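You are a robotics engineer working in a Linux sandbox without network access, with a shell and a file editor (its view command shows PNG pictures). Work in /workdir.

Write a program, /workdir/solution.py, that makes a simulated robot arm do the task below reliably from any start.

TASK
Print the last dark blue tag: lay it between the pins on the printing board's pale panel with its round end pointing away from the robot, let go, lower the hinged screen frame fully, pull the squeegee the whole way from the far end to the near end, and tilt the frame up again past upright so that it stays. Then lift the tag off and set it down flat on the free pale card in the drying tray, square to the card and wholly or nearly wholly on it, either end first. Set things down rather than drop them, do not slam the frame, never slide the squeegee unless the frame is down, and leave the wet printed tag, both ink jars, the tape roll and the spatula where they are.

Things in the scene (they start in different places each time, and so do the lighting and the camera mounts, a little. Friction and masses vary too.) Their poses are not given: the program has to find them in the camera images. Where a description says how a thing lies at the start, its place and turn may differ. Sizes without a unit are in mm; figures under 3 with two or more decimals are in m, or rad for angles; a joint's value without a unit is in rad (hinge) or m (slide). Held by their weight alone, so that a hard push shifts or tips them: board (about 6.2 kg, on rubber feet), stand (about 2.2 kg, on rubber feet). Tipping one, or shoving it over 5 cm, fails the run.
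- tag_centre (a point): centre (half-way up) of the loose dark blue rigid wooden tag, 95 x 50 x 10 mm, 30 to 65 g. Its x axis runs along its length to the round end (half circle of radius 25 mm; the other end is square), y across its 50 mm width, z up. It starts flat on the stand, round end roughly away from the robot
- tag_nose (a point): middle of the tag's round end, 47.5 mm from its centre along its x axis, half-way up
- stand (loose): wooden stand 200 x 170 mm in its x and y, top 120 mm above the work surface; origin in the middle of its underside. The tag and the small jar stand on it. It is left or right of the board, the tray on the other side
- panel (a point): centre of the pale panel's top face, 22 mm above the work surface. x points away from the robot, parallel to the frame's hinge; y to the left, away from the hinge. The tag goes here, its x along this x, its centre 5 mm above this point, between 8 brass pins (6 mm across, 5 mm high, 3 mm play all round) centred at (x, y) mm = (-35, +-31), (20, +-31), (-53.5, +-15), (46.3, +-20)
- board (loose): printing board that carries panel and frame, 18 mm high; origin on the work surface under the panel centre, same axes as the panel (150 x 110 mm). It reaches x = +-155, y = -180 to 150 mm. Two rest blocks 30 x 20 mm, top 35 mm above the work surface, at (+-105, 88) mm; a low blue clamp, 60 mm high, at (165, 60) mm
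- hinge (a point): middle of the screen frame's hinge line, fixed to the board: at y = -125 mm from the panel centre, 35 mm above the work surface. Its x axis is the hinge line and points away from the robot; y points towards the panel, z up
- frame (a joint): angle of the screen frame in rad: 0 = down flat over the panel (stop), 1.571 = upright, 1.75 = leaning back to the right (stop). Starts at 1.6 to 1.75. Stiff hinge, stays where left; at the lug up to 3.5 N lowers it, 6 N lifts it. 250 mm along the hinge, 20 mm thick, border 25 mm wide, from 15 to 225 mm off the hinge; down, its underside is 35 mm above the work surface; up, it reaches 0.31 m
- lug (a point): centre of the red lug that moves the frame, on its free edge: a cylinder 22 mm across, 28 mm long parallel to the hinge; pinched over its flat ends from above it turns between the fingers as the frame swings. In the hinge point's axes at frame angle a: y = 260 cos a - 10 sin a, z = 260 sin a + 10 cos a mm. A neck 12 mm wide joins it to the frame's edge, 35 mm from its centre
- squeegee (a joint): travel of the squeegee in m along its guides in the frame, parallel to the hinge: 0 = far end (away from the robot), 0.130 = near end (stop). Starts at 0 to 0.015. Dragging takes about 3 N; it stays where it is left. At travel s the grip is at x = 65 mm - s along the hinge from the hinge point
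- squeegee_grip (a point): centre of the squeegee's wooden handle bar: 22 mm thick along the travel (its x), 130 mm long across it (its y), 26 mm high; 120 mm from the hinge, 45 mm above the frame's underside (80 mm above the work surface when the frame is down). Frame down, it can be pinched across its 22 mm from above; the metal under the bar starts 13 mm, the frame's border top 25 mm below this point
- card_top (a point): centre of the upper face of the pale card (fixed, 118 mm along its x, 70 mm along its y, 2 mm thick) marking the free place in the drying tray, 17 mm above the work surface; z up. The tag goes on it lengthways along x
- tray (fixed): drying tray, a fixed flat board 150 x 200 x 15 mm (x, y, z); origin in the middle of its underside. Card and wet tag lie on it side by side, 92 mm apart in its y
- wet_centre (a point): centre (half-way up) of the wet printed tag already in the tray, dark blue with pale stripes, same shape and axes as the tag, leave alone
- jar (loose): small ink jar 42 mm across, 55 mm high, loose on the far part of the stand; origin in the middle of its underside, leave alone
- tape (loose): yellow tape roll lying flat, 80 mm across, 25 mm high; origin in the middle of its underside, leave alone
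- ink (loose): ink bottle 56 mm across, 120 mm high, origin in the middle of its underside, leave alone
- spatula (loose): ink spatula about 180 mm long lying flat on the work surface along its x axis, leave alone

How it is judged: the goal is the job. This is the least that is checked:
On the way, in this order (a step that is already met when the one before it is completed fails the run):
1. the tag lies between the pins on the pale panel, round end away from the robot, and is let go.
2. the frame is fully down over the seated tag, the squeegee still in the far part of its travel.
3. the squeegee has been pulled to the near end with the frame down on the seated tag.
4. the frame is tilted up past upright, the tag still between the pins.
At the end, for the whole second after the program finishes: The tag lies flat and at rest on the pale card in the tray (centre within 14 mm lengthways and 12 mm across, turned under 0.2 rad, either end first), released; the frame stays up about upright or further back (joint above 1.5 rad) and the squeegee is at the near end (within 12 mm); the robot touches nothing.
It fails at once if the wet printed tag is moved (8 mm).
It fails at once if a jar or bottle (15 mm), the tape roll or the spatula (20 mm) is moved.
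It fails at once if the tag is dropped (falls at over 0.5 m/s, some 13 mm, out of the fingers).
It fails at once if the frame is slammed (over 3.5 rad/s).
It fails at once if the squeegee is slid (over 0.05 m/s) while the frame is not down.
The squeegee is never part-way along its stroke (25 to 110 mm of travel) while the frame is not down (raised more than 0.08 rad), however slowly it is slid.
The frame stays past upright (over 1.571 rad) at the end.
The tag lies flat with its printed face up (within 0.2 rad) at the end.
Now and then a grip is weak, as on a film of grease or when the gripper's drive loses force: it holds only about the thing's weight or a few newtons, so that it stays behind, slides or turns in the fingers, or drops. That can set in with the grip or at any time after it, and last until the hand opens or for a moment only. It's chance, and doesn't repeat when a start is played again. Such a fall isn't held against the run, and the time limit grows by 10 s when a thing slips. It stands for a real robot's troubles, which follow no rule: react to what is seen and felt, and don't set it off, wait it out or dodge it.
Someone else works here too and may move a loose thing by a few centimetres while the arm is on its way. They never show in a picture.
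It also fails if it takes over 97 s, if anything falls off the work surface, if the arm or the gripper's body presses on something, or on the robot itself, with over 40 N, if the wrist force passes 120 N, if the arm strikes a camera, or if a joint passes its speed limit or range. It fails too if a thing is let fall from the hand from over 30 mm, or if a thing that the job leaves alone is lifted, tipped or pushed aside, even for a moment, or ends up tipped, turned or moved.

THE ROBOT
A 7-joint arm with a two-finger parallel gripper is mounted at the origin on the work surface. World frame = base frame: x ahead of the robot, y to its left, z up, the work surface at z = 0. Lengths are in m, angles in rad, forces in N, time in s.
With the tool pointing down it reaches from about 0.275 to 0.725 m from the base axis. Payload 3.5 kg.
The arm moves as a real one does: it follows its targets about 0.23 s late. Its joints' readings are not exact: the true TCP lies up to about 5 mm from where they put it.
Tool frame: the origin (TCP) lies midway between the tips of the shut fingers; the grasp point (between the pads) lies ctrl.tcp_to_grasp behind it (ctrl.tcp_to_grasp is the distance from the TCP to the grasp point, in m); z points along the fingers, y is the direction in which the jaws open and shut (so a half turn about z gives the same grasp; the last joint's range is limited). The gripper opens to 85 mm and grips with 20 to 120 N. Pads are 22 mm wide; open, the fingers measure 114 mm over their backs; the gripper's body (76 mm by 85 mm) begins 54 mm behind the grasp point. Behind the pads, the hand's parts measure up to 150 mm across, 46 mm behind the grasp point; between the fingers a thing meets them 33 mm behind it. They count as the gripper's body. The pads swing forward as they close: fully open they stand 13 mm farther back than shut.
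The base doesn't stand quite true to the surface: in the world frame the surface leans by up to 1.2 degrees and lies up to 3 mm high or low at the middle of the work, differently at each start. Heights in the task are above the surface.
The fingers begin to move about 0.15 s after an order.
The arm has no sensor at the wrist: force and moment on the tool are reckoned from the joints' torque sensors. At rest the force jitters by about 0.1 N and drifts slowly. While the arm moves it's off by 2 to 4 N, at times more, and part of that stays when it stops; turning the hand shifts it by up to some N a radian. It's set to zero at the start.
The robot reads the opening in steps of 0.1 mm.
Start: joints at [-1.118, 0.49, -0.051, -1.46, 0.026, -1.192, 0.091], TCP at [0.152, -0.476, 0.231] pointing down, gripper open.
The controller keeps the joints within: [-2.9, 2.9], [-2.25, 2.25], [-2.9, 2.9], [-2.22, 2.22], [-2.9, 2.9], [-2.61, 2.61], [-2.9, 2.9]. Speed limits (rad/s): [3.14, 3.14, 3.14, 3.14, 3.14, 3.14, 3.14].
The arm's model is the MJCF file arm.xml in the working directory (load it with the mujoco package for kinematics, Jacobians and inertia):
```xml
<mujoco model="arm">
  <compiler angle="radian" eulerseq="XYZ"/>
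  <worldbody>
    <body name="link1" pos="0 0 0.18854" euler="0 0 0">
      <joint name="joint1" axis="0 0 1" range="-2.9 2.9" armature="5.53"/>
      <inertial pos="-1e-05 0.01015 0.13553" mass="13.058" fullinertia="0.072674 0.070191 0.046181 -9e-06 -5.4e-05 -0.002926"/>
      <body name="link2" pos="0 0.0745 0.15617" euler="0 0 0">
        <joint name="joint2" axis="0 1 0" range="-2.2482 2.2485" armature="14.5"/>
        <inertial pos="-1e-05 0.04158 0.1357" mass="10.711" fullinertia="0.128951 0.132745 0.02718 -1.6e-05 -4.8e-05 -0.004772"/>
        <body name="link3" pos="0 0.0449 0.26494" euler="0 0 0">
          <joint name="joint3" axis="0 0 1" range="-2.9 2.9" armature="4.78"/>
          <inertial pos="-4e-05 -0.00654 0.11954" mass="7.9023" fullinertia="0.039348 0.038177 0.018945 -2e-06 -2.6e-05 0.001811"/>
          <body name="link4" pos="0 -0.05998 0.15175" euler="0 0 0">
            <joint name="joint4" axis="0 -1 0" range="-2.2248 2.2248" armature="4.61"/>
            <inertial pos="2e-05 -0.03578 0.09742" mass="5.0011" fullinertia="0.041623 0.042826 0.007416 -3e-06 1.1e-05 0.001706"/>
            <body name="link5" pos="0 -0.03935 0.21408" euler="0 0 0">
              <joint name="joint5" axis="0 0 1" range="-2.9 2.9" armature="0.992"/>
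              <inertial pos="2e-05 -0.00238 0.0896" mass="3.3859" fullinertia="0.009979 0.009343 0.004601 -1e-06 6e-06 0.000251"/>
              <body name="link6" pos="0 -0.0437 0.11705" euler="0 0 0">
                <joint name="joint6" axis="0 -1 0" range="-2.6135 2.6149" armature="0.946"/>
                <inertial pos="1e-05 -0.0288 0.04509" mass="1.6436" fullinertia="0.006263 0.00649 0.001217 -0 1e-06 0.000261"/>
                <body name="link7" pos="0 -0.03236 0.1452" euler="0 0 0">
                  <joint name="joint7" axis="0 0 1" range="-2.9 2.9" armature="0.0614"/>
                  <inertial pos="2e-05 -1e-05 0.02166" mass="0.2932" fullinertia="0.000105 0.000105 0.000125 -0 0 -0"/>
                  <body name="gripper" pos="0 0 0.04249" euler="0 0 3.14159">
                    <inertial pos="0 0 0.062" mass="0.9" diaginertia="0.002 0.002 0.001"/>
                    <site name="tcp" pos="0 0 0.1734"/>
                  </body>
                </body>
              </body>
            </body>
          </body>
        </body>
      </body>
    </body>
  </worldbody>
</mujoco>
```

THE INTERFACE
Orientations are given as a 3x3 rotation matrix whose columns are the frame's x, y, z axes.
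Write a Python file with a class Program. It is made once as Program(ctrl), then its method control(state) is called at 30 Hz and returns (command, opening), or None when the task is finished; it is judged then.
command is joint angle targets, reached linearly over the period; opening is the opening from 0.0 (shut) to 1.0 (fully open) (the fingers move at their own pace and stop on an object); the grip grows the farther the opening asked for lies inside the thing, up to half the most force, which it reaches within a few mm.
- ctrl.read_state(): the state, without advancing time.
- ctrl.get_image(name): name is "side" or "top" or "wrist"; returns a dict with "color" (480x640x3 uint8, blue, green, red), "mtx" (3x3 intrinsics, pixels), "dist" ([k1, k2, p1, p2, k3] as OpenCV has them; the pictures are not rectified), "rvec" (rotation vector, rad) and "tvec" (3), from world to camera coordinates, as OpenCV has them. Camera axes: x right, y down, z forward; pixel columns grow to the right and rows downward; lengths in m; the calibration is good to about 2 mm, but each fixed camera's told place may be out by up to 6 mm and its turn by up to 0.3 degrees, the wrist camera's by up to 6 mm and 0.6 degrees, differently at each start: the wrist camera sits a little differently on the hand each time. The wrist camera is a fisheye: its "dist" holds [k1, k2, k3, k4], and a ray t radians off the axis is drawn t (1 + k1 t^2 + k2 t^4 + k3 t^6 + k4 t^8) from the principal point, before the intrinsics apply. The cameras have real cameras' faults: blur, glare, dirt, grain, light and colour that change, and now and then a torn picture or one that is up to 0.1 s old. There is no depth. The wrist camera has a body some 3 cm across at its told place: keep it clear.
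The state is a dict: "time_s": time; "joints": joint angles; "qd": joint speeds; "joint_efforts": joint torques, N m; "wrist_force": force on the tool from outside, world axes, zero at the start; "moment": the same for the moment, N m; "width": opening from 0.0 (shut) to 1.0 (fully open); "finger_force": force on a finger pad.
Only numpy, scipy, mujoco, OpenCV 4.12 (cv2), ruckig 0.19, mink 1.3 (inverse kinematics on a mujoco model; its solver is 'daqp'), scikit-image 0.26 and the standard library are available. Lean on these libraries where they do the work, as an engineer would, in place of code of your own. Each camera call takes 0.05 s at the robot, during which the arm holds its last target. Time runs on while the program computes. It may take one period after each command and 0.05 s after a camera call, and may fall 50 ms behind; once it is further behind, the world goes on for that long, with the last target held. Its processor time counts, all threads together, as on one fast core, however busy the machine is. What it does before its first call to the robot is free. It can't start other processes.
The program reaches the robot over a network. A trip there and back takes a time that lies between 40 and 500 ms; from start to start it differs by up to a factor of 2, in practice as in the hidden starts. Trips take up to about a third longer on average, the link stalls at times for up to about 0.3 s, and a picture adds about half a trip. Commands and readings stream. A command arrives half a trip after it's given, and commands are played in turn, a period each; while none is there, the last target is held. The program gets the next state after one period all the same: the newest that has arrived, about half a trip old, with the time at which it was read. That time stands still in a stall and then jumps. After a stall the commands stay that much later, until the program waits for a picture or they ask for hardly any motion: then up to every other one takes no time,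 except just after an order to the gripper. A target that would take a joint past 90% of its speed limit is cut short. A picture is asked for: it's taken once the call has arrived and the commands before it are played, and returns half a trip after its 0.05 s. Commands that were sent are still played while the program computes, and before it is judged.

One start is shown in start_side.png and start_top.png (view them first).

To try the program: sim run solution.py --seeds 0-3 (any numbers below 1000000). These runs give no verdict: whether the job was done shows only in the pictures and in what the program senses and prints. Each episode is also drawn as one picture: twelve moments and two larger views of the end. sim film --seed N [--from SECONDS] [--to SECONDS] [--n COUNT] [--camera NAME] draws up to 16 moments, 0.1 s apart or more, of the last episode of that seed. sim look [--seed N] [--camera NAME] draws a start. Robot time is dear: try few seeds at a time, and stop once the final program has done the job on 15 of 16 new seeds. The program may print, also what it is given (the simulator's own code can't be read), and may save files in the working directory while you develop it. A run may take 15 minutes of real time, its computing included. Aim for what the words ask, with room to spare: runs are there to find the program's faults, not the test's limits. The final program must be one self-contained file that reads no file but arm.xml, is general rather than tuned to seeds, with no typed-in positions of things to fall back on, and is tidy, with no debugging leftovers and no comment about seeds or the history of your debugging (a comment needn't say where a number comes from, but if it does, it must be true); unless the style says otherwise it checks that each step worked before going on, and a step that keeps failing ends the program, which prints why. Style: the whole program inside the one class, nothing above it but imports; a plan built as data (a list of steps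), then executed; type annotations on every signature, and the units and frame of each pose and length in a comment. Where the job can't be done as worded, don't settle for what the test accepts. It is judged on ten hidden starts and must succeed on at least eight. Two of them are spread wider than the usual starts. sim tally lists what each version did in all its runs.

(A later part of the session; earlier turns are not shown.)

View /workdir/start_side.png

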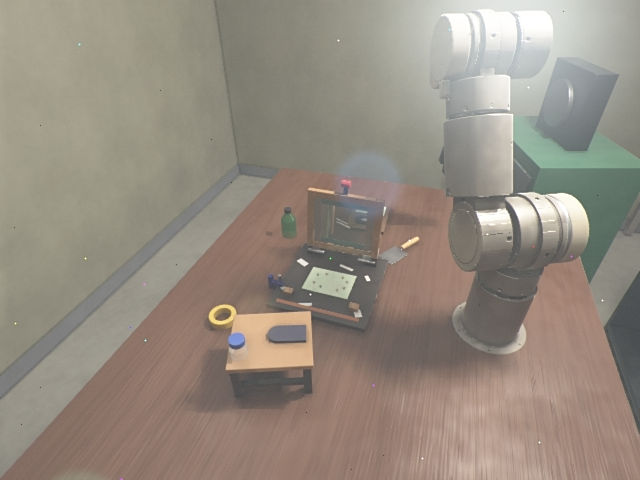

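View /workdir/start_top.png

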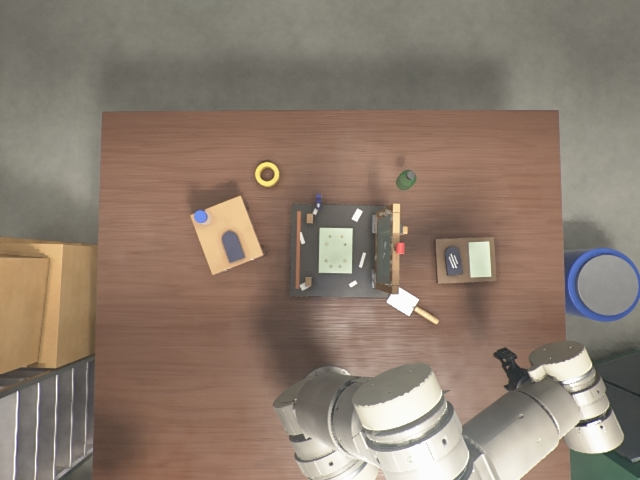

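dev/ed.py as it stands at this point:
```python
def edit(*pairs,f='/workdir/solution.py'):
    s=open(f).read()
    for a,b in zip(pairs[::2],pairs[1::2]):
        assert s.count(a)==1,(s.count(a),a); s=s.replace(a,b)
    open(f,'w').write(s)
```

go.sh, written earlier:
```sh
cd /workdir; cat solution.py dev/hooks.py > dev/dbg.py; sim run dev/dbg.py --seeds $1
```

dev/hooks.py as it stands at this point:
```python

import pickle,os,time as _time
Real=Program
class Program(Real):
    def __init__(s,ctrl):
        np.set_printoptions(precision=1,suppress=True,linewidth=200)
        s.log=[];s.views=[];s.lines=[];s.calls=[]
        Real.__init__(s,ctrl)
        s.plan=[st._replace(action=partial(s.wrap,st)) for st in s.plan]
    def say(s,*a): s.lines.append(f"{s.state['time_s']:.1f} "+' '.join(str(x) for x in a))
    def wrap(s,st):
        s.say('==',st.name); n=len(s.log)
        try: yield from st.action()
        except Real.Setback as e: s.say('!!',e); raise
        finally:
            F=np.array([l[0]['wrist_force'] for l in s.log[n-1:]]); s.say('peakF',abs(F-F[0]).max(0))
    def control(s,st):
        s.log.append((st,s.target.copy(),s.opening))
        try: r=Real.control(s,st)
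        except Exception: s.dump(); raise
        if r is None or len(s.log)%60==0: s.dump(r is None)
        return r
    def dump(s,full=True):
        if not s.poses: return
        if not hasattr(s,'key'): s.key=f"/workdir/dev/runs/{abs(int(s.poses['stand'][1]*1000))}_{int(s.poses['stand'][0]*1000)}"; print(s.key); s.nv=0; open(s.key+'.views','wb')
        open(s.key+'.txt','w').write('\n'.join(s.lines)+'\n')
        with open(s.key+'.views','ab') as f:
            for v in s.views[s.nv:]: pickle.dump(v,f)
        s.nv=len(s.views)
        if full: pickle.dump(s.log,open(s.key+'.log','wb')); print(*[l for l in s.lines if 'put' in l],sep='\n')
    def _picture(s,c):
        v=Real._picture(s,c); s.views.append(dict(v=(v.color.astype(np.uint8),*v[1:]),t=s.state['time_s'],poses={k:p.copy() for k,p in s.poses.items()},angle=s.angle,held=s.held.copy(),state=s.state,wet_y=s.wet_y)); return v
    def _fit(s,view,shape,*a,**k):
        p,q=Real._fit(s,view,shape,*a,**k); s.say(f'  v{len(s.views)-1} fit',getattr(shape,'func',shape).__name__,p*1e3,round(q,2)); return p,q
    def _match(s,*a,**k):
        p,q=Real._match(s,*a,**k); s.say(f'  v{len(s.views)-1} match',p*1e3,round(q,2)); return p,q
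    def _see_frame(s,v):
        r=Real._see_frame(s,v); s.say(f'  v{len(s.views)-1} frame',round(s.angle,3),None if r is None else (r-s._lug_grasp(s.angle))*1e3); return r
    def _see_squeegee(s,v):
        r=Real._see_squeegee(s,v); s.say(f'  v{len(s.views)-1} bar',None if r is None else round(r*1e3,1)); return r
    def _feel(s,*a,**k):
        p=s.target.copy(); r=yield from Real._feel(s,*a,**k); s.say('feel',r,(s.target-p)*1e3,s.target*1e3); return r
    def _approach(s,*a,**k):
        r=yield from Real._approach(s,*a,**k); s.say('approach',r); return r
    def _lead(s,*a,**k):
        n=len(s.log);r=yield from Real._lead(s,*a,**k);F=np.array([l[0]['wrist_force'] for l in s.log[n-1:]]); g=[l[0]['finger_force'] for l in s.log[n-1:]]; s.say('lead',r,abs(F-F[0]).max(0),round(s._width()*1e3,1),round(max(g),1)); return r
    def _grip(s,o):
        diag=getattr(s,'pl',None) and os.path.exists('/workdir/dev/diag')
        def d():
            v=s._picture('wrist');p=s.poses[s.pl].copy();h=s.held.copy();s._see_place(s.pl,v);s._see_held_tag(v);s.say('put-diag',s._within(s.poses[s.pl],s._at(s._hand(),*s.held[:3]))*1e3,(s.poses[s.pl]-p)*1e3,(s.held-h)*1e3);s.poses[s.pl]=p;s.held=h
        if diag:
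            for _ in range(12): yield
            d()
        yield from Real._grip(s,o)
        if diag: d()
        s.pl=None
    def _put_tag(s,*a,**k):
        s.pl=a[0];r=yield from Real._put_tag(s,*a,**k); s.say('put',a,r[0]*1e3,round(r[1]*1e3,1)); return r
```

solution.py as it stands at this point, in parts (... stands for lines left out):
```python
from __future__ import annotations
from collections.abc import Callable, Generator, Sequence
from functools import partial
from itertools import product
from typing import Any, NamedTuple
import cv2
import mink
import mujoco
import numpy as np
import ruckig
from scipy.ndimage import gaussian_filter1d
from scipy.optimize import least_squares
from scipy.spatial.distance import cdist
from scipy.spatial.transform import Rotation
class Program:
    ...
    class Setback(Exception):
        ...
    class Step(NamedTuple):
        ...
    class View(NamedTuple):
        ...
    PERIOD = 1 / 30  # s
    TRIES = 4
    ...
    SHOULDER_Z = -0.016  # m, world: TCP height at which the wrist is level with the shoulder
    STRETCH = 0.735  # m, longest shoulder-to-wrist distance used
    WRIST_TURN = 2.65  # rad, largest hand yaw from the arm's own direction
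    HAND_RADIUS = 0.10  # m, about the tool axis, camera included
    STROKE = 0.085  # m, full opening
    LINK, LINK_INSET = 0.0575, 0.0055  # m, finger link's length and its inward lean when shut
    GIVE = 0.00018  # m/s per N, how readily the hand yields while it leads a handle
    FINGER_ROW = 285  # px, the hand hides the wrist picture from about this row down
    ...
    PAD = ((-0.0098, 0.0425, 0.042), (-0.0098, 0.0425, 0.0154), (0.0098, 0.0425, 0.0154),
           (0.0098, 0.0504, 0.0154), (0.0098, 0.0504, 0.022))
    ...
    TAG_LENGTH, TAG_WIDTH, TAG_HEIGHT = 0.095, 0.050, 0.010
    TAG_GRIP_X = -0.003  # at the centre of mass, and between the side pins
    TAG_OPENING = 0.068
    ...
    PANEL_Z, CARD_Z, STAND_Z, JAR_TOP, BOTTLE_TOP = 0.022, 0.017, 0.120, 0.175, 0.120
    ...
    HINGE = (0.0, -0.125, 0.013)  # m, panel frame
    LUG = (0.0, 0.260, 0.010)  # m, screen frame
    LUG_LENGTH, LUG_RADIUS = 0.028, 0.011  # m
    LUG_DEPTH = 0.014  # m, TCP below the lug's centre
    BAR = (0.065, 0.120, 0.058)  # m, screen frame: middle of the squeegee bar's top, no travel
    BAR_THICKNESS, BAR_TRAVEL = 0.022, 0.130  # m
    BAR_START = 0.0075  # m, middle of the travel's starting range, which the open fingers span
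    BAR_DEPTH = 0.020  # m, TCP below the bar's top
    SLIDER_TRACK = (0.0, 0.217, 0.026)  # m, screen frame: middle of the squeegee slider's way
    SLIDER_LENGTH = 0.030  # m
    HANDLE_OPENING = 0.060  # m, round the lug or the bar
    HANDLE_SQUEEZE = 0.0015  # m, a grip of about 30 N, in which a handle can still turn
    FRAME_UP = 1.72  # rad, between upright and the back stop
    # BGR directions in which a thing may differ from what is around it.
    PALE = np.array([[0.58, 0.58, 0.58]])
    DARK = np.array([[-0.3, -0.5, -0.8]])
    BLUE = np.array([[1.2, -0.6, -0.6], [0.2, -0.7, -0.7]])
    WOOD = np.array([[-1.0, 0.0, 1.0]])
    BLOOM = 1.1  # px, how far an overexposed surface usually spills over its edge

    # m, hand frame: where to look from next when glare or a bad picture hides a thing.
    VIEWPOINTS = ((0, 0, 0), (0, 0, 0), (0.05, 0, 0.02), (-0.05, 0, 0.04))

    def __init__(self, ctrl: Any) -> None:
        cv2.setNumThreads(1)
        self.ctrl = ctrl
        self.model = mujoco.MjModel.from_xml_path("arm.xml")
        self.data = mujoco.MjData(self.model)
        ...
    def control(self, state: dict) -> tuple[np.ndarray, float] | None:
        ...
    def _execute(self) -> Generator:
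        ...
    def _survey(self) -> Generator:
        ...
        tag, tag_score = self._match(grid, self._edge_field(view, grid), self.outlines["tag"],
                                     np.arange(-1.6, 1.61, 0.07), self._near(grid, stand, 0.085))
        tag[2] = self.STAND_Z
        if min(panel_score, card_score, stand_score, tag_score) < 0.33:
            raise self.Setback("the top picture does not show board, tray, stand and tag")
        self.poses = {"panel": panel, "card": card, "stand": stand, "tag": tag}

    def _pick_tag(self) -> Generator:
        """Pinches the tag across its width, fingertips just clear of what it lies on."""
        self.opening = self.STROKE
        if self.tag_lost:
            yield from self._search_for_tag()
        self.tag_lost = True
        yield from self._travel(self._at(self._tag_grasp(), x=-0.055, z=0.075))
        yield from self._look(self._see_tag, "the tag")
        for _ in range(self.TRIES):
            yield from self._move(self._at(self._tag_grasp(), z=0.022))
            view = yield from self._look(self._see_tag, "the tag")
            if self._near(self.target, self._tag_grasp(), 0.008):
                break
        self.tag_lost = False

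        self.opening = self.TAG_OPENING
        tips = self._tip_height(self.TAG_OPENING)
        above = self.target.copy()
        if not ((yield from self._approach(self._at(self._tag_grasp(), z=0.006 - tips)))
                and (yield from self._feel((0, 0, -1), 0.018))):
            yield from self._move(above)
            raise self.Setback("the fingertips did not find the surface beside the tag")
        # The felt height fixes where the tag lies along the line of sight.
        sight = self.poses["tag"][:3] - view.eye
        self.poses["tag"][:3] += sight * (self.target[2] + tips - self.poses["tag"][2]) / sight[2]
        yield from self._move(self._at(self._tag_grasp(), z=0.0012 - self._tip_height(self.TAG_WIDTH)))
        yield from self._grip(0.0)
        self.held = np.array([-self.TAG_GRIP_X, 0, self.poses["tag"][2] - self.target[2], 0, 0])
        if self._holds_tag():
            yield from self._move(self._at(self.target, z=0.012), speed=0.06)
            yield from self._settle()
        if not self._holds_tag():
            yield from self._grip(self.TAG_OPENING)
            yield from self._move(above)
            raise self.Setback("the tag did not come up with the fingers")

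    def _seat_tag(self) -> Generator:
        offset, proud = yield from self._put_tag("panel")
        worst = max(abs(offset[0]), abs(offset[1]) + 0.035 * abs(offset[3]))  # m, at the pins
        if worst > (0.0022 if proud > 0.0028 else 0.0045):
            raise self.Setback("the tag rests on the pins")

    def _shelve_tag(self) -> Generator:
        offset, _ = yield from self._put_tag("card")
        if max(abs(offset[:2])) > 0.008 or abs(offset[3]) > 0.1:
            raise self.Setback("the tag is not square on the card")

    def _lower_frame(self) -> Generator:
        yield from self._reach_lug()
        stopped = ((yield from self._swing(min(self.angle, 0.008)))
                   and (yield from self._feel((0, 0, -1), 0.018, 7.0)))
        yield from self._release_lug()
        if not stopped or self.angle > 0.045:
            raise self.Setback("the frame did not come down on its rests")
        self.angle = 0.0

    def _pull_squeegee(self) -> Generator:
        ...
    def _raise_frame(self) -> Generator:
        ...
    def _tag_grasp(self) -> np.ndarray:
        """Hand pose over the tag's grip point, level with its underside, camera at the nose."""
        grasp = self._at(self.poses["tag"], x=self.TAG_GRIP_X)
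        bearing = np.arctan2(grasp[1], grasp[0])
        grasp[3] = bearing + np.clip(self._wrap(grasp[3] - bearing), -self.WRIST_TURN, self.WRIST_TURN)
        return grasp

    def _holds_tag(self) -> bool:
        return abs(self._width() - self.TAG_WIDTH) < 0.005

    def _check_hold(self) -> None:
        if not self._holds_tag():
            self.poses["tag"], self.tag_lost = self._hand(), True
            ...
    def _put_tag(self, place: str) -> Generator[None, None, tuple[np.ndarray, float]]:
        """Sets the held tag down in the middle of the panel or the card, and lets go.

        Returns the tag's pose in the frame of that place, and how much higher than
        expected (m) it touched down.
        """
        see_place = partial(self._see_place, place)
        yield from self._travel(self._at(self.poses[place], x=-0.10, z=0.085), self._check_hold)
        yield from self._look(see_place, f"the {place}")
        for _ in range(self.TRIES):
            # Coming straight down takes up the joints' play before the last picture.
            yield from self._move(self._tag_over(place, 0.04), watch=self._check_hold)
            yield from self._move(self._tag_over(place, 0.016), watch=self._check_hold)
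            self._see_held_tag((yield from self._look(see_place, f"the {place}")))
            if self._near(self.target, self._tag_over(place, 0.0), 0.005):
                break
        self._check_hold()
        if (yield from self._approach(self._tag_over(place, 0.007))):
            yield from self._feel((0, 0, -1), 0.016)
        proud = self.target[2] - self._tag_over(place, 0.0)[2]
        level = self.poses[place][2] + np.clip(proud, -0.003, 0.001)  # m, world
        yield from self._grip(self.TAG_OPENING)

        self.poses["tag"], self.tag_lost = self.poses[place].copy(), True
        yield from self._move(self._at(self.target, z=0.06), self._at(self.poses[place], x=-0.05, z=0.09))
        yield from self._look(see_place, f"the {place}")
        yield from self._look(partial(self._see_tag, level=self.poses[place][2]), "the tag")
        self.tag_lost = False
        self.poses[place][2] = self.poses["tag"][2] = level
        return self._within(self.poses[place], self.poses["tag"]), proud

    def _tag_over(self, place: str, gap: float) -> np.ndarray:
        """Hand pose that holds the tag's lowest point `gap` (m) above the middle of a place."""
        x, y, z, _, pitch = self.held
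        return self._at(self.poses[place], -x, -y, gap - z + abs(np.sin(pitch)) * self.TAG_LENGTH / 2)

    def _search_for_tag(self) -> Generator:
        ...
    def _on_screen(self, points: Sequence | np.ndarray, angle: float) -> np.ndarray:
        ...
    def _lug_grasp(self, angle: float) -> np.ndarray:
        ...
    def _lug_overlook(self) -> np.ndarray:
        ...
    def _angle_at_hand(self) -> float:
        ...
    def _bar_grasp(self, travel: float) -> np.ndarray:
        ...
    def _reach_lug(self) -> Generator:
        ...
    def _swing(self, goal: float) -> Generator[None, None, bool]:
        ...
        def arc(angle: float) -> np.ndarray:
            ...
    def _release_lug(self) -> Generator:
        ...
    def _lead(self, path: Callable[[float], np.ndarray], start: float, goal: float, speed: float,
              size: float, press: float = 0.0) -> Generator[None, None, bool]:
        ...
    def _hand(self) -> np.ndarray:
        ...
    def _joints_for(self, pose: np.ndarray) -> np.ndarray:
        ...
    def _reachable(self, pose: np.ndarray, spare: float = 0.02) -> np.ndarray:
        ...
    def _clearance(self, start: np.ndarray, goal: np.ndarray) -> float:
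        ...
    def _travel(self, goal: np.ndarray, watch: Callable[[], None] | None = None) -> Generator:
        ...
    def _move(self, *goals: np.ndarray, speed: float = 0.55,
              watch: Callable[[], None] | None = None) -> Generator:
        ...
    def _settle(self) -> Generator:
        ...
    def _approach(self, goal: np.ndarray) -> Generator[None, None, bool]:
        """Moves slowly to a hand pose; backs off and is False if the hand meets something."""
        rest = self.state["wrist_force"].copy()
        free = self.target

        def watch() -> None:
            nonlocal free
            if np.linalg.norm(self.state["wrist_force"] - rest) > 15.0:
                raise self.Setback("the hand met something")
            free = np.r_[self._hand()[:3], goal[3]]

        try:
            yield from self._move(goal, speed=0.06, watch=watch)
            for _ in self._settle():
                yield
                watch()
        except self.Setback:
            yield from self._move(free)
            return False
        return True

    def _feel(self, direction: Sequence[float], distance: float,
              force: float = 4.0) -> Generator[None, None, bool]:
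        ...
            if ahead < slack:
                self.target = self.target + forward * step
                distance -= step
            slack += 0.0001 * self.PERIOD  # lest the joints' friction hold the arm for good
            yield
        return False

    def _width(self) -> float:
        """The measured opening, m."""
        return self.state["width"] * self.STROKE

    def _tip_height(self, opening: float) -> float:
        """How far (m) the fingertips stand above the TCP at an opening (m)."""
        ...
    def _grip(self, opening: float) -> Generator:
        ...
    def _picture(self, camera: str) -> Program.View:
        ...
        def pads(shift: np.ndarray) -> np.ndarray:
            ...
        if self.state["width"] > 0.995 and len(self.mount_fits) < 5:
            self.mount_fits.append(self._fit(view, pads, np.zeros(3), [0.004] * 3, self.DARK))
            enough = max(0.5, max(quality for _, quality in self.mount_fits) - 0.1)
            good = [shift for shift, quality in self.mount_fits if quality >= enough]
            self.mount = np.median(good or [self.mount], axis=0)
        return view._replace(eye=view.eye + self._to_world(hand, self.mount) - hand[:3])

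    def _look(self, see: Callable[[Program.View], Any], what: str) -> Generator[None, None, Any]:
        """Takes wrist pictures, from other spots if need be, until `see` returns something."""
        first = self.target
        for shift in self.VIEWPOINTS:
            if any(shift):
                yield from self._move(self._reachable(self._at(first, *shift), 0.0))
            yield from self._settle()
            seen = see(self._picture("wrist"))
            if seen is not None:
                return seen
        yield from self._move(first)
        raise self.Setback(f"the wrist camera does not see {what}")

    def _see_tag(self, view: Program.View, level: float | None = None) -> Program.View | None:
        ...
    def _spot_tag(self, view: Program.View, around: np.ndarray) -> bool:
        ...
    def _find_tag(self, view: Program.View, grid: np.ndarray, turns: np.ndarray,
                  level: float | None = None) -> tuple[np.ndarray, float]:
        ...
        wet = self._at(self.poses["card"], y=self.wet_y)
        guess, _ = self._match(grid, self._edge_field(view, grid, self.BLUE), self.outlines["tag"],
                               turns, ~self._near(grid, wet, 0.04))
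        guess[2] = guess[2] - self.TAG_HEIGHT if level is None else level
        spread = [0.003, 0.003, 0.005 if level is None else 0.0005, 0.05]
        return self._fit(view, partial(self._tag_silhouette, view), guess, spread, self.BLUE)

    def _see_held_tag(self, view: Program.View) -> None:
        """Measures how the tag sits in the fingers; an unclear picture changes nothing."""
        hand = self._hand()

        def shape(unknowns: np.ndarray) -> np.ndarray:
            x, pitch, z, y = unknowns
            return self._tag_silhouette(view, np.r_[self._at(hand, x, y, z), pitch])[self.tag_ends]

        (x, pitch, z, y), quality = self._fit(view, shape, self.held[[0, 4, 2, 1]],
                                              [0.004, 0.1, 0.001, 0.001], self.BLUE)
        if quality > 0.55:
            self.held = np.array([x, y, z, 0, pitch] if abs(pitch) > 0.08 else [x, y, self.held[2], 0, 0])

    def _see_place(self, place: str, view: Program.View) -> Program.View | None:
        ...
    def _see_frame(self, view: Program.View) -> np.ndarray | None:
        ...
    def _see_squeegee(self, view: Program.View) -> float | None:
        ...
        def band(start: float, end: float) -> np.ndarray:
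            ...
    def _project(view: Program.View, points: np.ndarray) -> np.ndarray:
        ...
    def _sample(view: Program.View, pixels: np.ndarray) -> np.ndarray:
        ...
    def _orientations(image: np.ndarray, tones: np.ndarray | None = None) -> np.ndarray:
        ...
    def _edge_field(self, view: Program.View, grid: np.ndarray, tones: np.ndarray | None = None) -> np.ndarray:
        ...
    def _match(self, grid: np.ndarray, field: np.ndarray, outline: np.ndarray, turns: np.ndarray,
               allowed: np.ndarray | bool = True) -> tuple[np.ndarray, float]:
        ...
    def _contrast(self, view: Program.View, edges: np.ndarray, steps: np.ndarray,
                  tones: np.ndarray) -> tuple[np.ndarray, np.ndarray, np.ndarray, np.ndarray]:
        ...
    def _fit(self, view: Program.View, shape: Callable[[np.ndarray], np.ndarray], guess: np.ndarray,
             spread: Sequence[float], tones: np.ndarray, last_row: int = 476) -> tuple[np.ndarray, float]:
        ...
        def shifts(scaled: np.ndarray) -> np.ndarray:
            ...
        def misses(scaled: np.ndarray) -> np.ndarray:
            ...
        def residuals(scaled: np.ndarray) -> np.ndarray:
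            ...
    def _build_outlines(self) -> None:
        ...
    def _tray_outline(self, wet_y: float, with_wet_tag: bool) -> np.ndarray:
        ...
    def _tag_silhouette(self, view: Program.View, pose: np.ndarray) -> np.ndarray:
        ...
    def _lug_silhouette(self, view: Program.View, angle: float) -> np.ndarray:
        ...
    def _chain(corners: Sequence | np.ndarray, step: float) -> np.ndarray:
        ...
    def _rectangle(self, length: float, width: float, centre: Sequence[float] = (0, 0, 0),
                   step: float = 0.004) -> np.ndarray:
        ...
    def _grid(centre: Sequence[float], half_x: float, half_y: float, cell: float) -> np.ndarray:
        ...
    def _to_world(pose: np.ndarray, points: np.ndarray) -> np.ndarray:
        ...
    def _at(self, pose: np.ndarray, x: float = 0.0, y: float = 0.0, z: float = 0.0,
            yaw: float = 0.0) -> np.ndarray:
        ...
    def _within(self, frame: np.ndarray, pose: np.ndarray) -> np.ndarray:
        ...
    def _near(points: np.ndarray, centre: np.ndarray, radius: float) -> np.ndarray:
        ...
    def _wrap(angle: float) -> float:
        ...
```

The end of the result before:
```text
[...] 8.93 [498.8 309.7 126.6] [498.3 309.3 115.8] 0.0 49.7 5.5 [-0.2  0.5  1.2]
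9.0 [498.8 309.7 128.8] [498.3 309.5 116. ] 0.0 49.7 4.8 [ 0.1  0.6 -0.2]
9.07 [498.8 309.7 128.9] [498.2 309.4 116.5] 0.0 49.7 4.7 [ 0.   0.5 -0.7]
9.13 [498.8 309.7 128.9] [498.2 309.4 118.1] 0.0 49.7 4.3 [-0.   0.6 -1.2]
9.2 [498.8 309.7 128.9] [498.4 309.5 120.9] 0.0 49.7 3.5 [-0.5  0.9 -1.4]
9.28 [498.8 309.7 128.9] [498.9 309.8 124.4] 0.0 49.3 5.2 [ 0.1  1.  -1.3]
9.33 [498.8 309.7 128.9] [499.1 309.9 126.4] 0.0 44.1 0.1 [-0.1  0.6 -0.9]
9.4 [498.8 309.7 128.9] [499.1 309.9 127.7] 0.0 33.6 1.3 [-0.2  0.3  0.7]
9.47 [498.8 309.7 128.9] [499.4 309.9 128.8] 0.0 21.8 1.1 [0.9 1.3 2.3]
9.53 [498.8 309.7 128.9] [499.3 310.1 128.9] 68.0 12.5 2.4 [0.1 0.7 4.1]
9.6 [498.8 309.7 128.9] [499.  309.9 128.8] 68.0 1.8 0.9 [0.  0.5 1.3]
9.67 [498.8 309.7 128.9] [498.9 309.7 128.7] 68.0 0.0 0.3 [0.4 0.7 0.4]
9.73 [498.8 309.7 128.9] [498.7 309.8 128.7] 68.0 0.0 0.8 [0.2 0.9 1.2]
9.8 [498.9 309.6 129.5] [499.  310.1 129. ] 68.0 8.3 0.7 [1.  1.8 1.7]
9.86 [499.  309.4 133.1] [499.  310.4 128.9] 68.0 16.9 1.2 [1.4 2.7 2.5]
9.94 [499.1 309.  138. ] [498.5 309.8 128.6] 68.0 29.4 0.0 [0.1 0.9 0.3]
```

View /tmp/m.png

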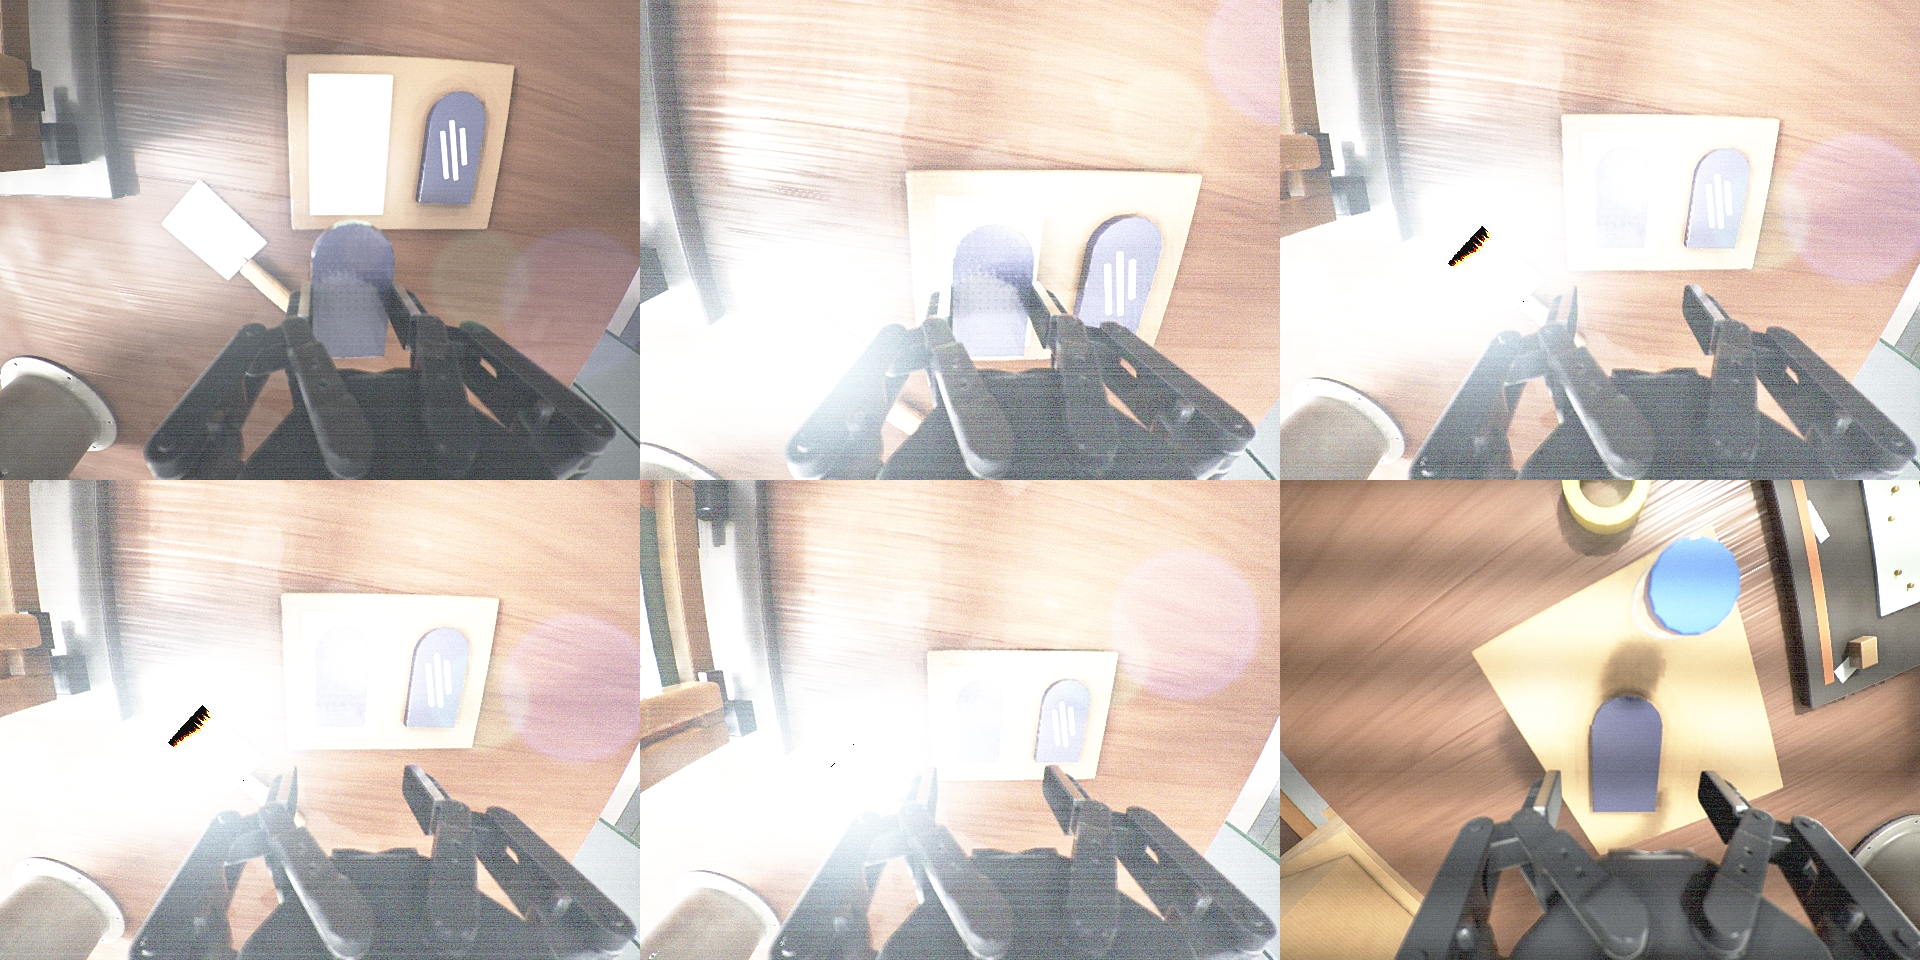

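```bash
cd /workdir/dev; python - <<'E'
from ed import edit
s=open('../solution.py').read()
def between(a,b): return s[s.index(a):s.index(b)]
edit(between('    def _pick_tag(','    def _lower_frame('),
'''    def _pick_tag(self) -> Generator:
        """Pinches the tag across its width, fingertips just clear of what it lies on."""
        view = yield from self._hover_over_tag()
        above = self.target
        self.opening = self.TAG_OPENING
        tips = self._tip_height(self.TAG_OPENING)
        if not ((yield from self._touch_down(self._at(self._tag_grasp(), z=-tips), 0.006))):
            yield from self._move(above)
            raise self.Setback("the fingertips did not find the surface beside the tag")

        # The felt height fixes where the tag lies along the line of sight.
        sight = self.poses["tag"][:3] - view.eye
        self.poses["tag"][:3] += sight * (self.target[2] + tips - self.poses["tag"][2]) / sight[2]
        grasp = self._at(self._tag_grasp(), z=0.001 - self._tip_height(self.TAG_WIDTH))
        self.held = np.array([-self.TAG_GRIP_X, 0, self.poses["tag"][2] - grasp[2], 0, 0])
        yield from self._move(grasp)
        yield from self._settle()
        yield from self._grip(self.TAG_WIDTH - 0.008)
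        yield from self._move(self._at(grasp, z=0.008), speed=0.06)
        yield from self._settle()
        if not self._holds_tag() or self.state["finger_force"] < 20.0:
            yield from self._move(grasp if self._holds_tag() else self.target)
            yield from self._settle()
            yield from self._grip(self.TAG_OPENING)
            yield from self._move(above)
            raise self.Setback("the fingers have no firm hold of the tag")

    def _seat_tag(self) -> Generator:
        offset, proud = yield from self._put_tag("panel")
        worst = max(abs(offset[0]), abs(offset[1]) + 0.035 * abs(offset[3]))  # m, at the pins
        if worst > (0.0022 if proud > 0.0025 else 0.0045):
            raise self.Setback("the tag rests on the pins")

    def _shelve_tag(self) -> Generator:
        offset, _ = yield from self._put_tag("card")
        if max(abs(offset[:2])) > 0.008 or abs(offset[3]) > 0.1:
            raise self.Setback("the tag is not square on the card")

''',
'''    def _holds_tag(''','''    def _hover_over_tag(self) -> Generator[None, None, Program.View]:
        """Brings the open hand just above the tag; returns the view that last showed the tag."""
        self.opening = self.STROKE
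        if self.tag_lost:
            yield from self._search_for_tag()
        self.tag_lost = True
        yield from self._travel(self._at(self._tag_grasp(), x=-0.055, z=0.075))
        view = yield from self._look(self._see_tag, "the tag")
        self.tag_lost = False
        for _ in range(self.TRIES):
            yield from self._move(self._at(self._tag_grasp(), z=0.022))
            view = (yield from self._glance(self._see_tag)) or view
            if self._near(self.target, self._tag_grasp(), 0.006):
                return view
        raise self.Setback("the tag does not stay in one place")

    def _holds_tag(''',
between('        see_place = partial(','    def _tag_over('),
'''        see_place = partial(self._see_place, place)
        yield from self._travel(self._at(self.poses[place], x=-0.10, z=0.085), self._check_hold)
        yield from self._look(see_place, f"the {place}")
        for _ in range(self.TRIES):
            yield from self._move(self._tag_over(place, 0.045), self._tag_over(place, 0.016), watch=self._check_hold)
            view = yield from self._glance(see_place)
            self._see_held_tag(view or self._picture("wrist"))
            if self._near(self.target, self._tag_over(place, 0.0), 0.005):
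                break
        self._check_hold()
        if not (yield from self._touch_down(self._tag_over(place, 0.0), 0.0065)) and self._holds_tag():
            raise self.Setback(f"the tag did not touch the {place}")
        proud = self.target[2] - self._tag_over(place, 0.0)[2]
        felt_right = self._holds_tag() and abs(proud) < 0.0035 and self.held[4] == 0
        level = self.poses[place][2] + proud * felt_right  # m, world
        yield from self._grip(self.TAG_OPENING)

        self.poses["tag"] = self.poses[place].copy()
        yield from self._move(self._at(self.target, z=0.06), self._at(self.poses[place], x=-0.06, z=0.085))
        yield from self._glance(see_place)
        seen = yield from self._glance(partial(self._see_tag, level=self.poses[place][2]))
        if not seen and not felt_right:
            yield from self._look(self._see_tag, "the tag")
        self.poses[place][2] = self.poses["tag"][2] = level
        return self._within(self.poses[place], self.poses["tag"]), proud

''',
'''        view = yield from self._hover_over_tag()
''','''        if self.opening < self.TAG_WIDTH and self._holds_tag():
            return
        view = yield from self._hover_over_tag()
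''',
'''    def _width(self)''','''    def _touch_down(self, pose: np.ndarray, margin: float) -> Generator[None, None, bool]:
        """Lowers the hand until it touches, which is expected within `margin` (m) of a pose."""
        yield from self._approach(self._at(pose, z=margin))
        return (yield from self._feel((0, 0, -1), self.target[2] - pose[2] + 0.012))

    def _width(self)''',
'''            yield from self._move(free)
''','''            yield from self._move(self._at(free, z=0.004))
            yield from self._settle()
''','"""Moves slowly to a hand pose; backs','"""Moves slowly down to a hand pose; backs',
between('    def _look(','    def _see_held_tag('),
'''    def _glance(self, see: Callable[[Program.View], Any]) -> Generator[None, None, Any]:
        """What `see` makes of a wrist picture from here; a bad picture is taken once more."""
        yield from self._settle()
        seen = see(self._picture("wrist"))
        return see(self._picture("wrist")) if seen is None else seen

    def _look(self, see: Callable[[Program.View], Any], what: str) -> Generator[None, None, Any]:
        """Glances, from other spots if need be, until `see` returns something."""
        first = self.target
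        for shift in self.VIEWPOINTS:
            yield from self._move(self._reachable(self._at(first, *shift), 0.0))
            seen = yield from self._glance(see)
            if seen is not None:
                return seen
        yield from self._move(first)
        raise self.Setback(f"the wrist camera does not see {what}")

    def _see_tag(self, view: Program.View, level: float | None = None) -> Program.View | None:
        """Updates the tag's pose; returns the view if that worked. `level` is its world z (m), if known."""
        last = self.poses["tag"]
        guess = self._match_tag(view, last, 0.11, 0.002, last[3] + np.arange(-0.56, 0.57, 0.07))
        pose, quality = self._fit_tag(view, guess, level)
        if quality < 0.6:
            return None
        self.poses["tag"] = pose
        return view

    def _spot_tag(self, view: Program.View, around: np.ndarray) -> bool:
        """Seeks the tag at any turn: low down in a wide area round a pose, and on the stand."""
        half_turn, slight = np.arange(0, np.pi, 0.13), np.arange(-0.14, 0.15, 0.07)  # rad
        best = 0.7  # fit quality to beat
        for centre, half in ((np.r_[around[:2], self.CARD_Z / 2], 0.27), (self.poses["stand"], 0.14)):
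            rough = self._match_tag(view, centre, half, 0.003, half_turn)
            guess = self._match_tag(view, rough, 0.07, 0.002, rough[3] + np.r_[slight, slight - np.pi])
            pose, quality = self._fit_tag(view, guess)
            if quality > best and self._project(view, pose[:3])[1] < self.FINGER_ROW - 15:
                self.poses["tag"], best = pose, quality
        return best > 0.7

    def _match_tag(self, view: Program.View, around: np.ndarray, half: float, cell: float,
                   turns: np.ndarray) -> np.ndarray:
        """Likeliest tag pose, to a `cell` (m), within `half` (m) of a pose and level with it.

        The wet tag and the hand's part of the picture are left out.
        """
        grid = self._grid(around[:3] + (0, 0, self.TAG_HEIGHT), half, half, cell)
        allowed = (~self._near(grid, self._at(self.poses["card"], y=self.wet_y), 0.04)
                   & (self._project(view, grid)[..., 1] < self.FINGER_ROW + 25))
        top, _ = self._match(grid, self._edge_field(view, grid, self.BLUE), self.outlines["tag"], turns, allowed)
        return self._at(top, z=-self.TAG_HEIGHT)

    def _fit_tag(self, view: Program.View, guess: np.ndarray,
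                 level: float | None = None) -> tuple[np.ndarray, float]:
        """Refined tag pose and the fit's quality. `level` is the tag's world z (m), if known."""
        height, doubt = (guess[2], 0.005) if level is None else (level, 0.0005)
        return self._fit(view, partial(self._tag_silhouette, view), np.r_[guess[:2], height, guess[3]],
                         [0.003, 0.003, doubt, 0.05], self.BLUE)

''',
'((0, 0, 0), (0, 0, 0), (0.05, 0, 0.02), (-0.05, 0, 0.04))','((0, 0, 0), (-0.05, 0, 0), (0.05, 0.02, 0.01), (-0.08, 0, 0.08))',
'where to look from next when glare or a bad picture hides a thing','where to look from, in turn, while glare hides a thing',
'if not ((yield from self._touch_down(self._at(self._tag_grasp(), z=-tips), 0.006))):','if not (yield from self._touch_down(self._at(self._tag_grasp(), z=-tips), 0.006)):')
edit('''        if r is None or len''','''        if r and s.inj and s.cur==s.inj[0][0] and st['time_s']-s.t0>s.inj[0][1]:
            s.k+=1; r=(r[0],s.inj[0][2]/85)
            if s.k>s.inj[0][3]: print('injected',s.inj.pop(0),st['time_s'],s._hand()*1e3); s.k=0
        if r is None or len''',"s.log=[];","s.inj=eval(open('/workdir/dev/inj').read());s.k=0;s.cur=None;s.log=[];","n=len(s.log)\n        try","n=len(s.log);s.cur=st.name.split()[0];s.t0=s.state['time_s']\n        try",f='hooks.py')
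E
cd ..; python - <<'E'
import pickle,glob,numpy as np
for f in glob.glob('dev/runs/*.log'):
    L=pickle.load(open(f,'rb'));Q=np.abs([l[0]['qd'] for l in L]);i=Q.max(1).argmax();print(f,Q.max(0).round(1),round(L[i][0]['time_s'],1),np.abs([l[0]['joints'] for l in L]).max(0).round(2))
E
mv dev/runs/* dev/old; echo "[('seat',1.6,58,10)]" > dev/inj; sh dev/go.sh 5,7;  echo "[('lay',1.8,58,10)]" > dev/inj; sh dev/go.sh 10;  echo "[('lower',6.8,45,30),('pull',3.5,50,12)]" > dev/inj; sh dev/go.sh 0
```

```text
dev/runs/496_447.log [1.4 1.  0.  1.5 0.1 1.3 1.8] 11.2 [1.15 1.09 0.05 2.   0.03 1.68 2.24]
dev/runs/285_420.log [1.9 0.9 0.  1.1 0.1 1.3 1.5] 2.3 [1.15 1.   0.05 2.16 0.03 1.57 2.  ]
dev/runs/439_477.log [1.1 0.8 0.  1.2 0.1 1.2 2. ] 11.4 [1.15 1.05 0.05 1.67 0.03 1.69 2.12]
dev/runs/430_540.log [1.3 1.  0.  1.5 0.1 1.4 2.7] 11.0 [1.15 0.97 0.05 2.08 0.03 1.67 1.91]
dev/runs/391_408.log [1.1 0.7 0.  1.  0.1 1.1 1.8] 10.7 [1.15 1.23 0.05 1.58 0.03 1.73 1.99]
dev/runs/394_480.log [1.3 0.8 0.  1.2 0.  1.3 1.6] 10.9 [1.15 1.16 0.05 1.99 0.03 1.59 2.06]
dev/runs/291_516.log [1.8 0.9 0.  1.3 0.1 1.3 1.5] 2.4 [1.15 1.18 0.05 2.05 0.03 1.71 1.93]
seed 5: ran (73.18 s, 2.4 s of it while the program computed)
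  peaks (forces smoothed over 0.04 s; joint_speed as a share of its limit): {'wrist_N': 24.23, 'joint_speed': 0.6}
  printed:
    /workdir/dev/runs/354_498
    injected ('seat', 1.6, 58, 10) 10.8667 [422.8  49.3 125.5 -55.5]
    11.7 s: could not seat the tag between the pins: the tag slipped out of the fingers. Trying again.
    The tag is printed and lies on the card.
    27.2 put ('panel',) [ 0.9 -0.6  0.  -7.7] -0.3
    71.7 put ('card',) [ 0.3 -1.   0.   5.2] 0.9
seed 7: ran (76.71 s, 3.01 s of it while the program computed)
  peaks (forces smoothed over 0.04 s; joint_speed as a share of its limit): {'wrist_N': 23.42, 'joint_speed': 0.47}
  printed:
    /workdir/dev/runs/400_528
    injected ('seat', 1.6, 58, 10) 10.9167 [447.7  13.7 340.1  25.1]
    11.4 s: could not seat the tag between the pins: the tag slipped out of the fingers. Trying again.
    The tag is printed and lies on the card.
    30.5 put ('panel',) [0.5 0.1 0.  4.4] -0.2
    75.2 put ('card',) [-0.1 -0.2  0.  -5.3] 2.5
seed 5 drawn, picture: /workdir/pics/film_24_5.png
seed 7 drawn, picture: /workdir/pics/film_24_7.png
2 run
seed 10: ran (76.22 s, 2.03 s of it while the program computed)
  peaks (forces smoothed over 0.04 s; joint_speed as a share of its limit): {'wrist_N': 31.36, 'joint_speed': 0.48}
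  printed:
    /workdir/dev/runs/382_471
    injected ('lay', 1.8, 58, 10) 56.6333 [ 407.3  434.7  117.6 -142.1]
    57.4 s: could not lay the tag on the card: the tag slipped out of the fingers. Trying again.
    The tag is printed and lies on the card.
    17.6 put ('panel',) [ 1.3 -0.3  0.   1. ] 0.0
    74.7 put ('card',) [ 3.   0.7  0.  16.8] 1.2
seed 10 drawn, picture: /workdir/pics/film_25_10.png
1 run
seed 0: ran (58.78 s, 3.84 s of it while the program computed)
  peaks (forces smoothed over 0.04 s; joint_speed as a share of its limit): {'wrist_N': 52.26, 'joint_speed': 0.62}
  printed:
    /workdir/dev/runs/435_531
    injected ('lower', 6.8, 45, 30) 26.1083 [  484.3   126.    152.  -1487.9]
    37.9 s: could not lower the frame: the wrist camera does not see the frame. Trying again.
    44.4 s: could not lower the frame: the wrist camera does not see the frame. Trying again.
    50.9 s: could not lower the frame: the wrist camera does not see the frame. Trying again.
    Stopping: could not lower the frame in 4 tries: the wrist camera does not see the frame.
    18.3 put ('panel',) [ 1.3 -0.5  0.  -0.1] -1.1
seed 0 drawn, picture: /workdir/pics/film_26_0.png
1 run
```

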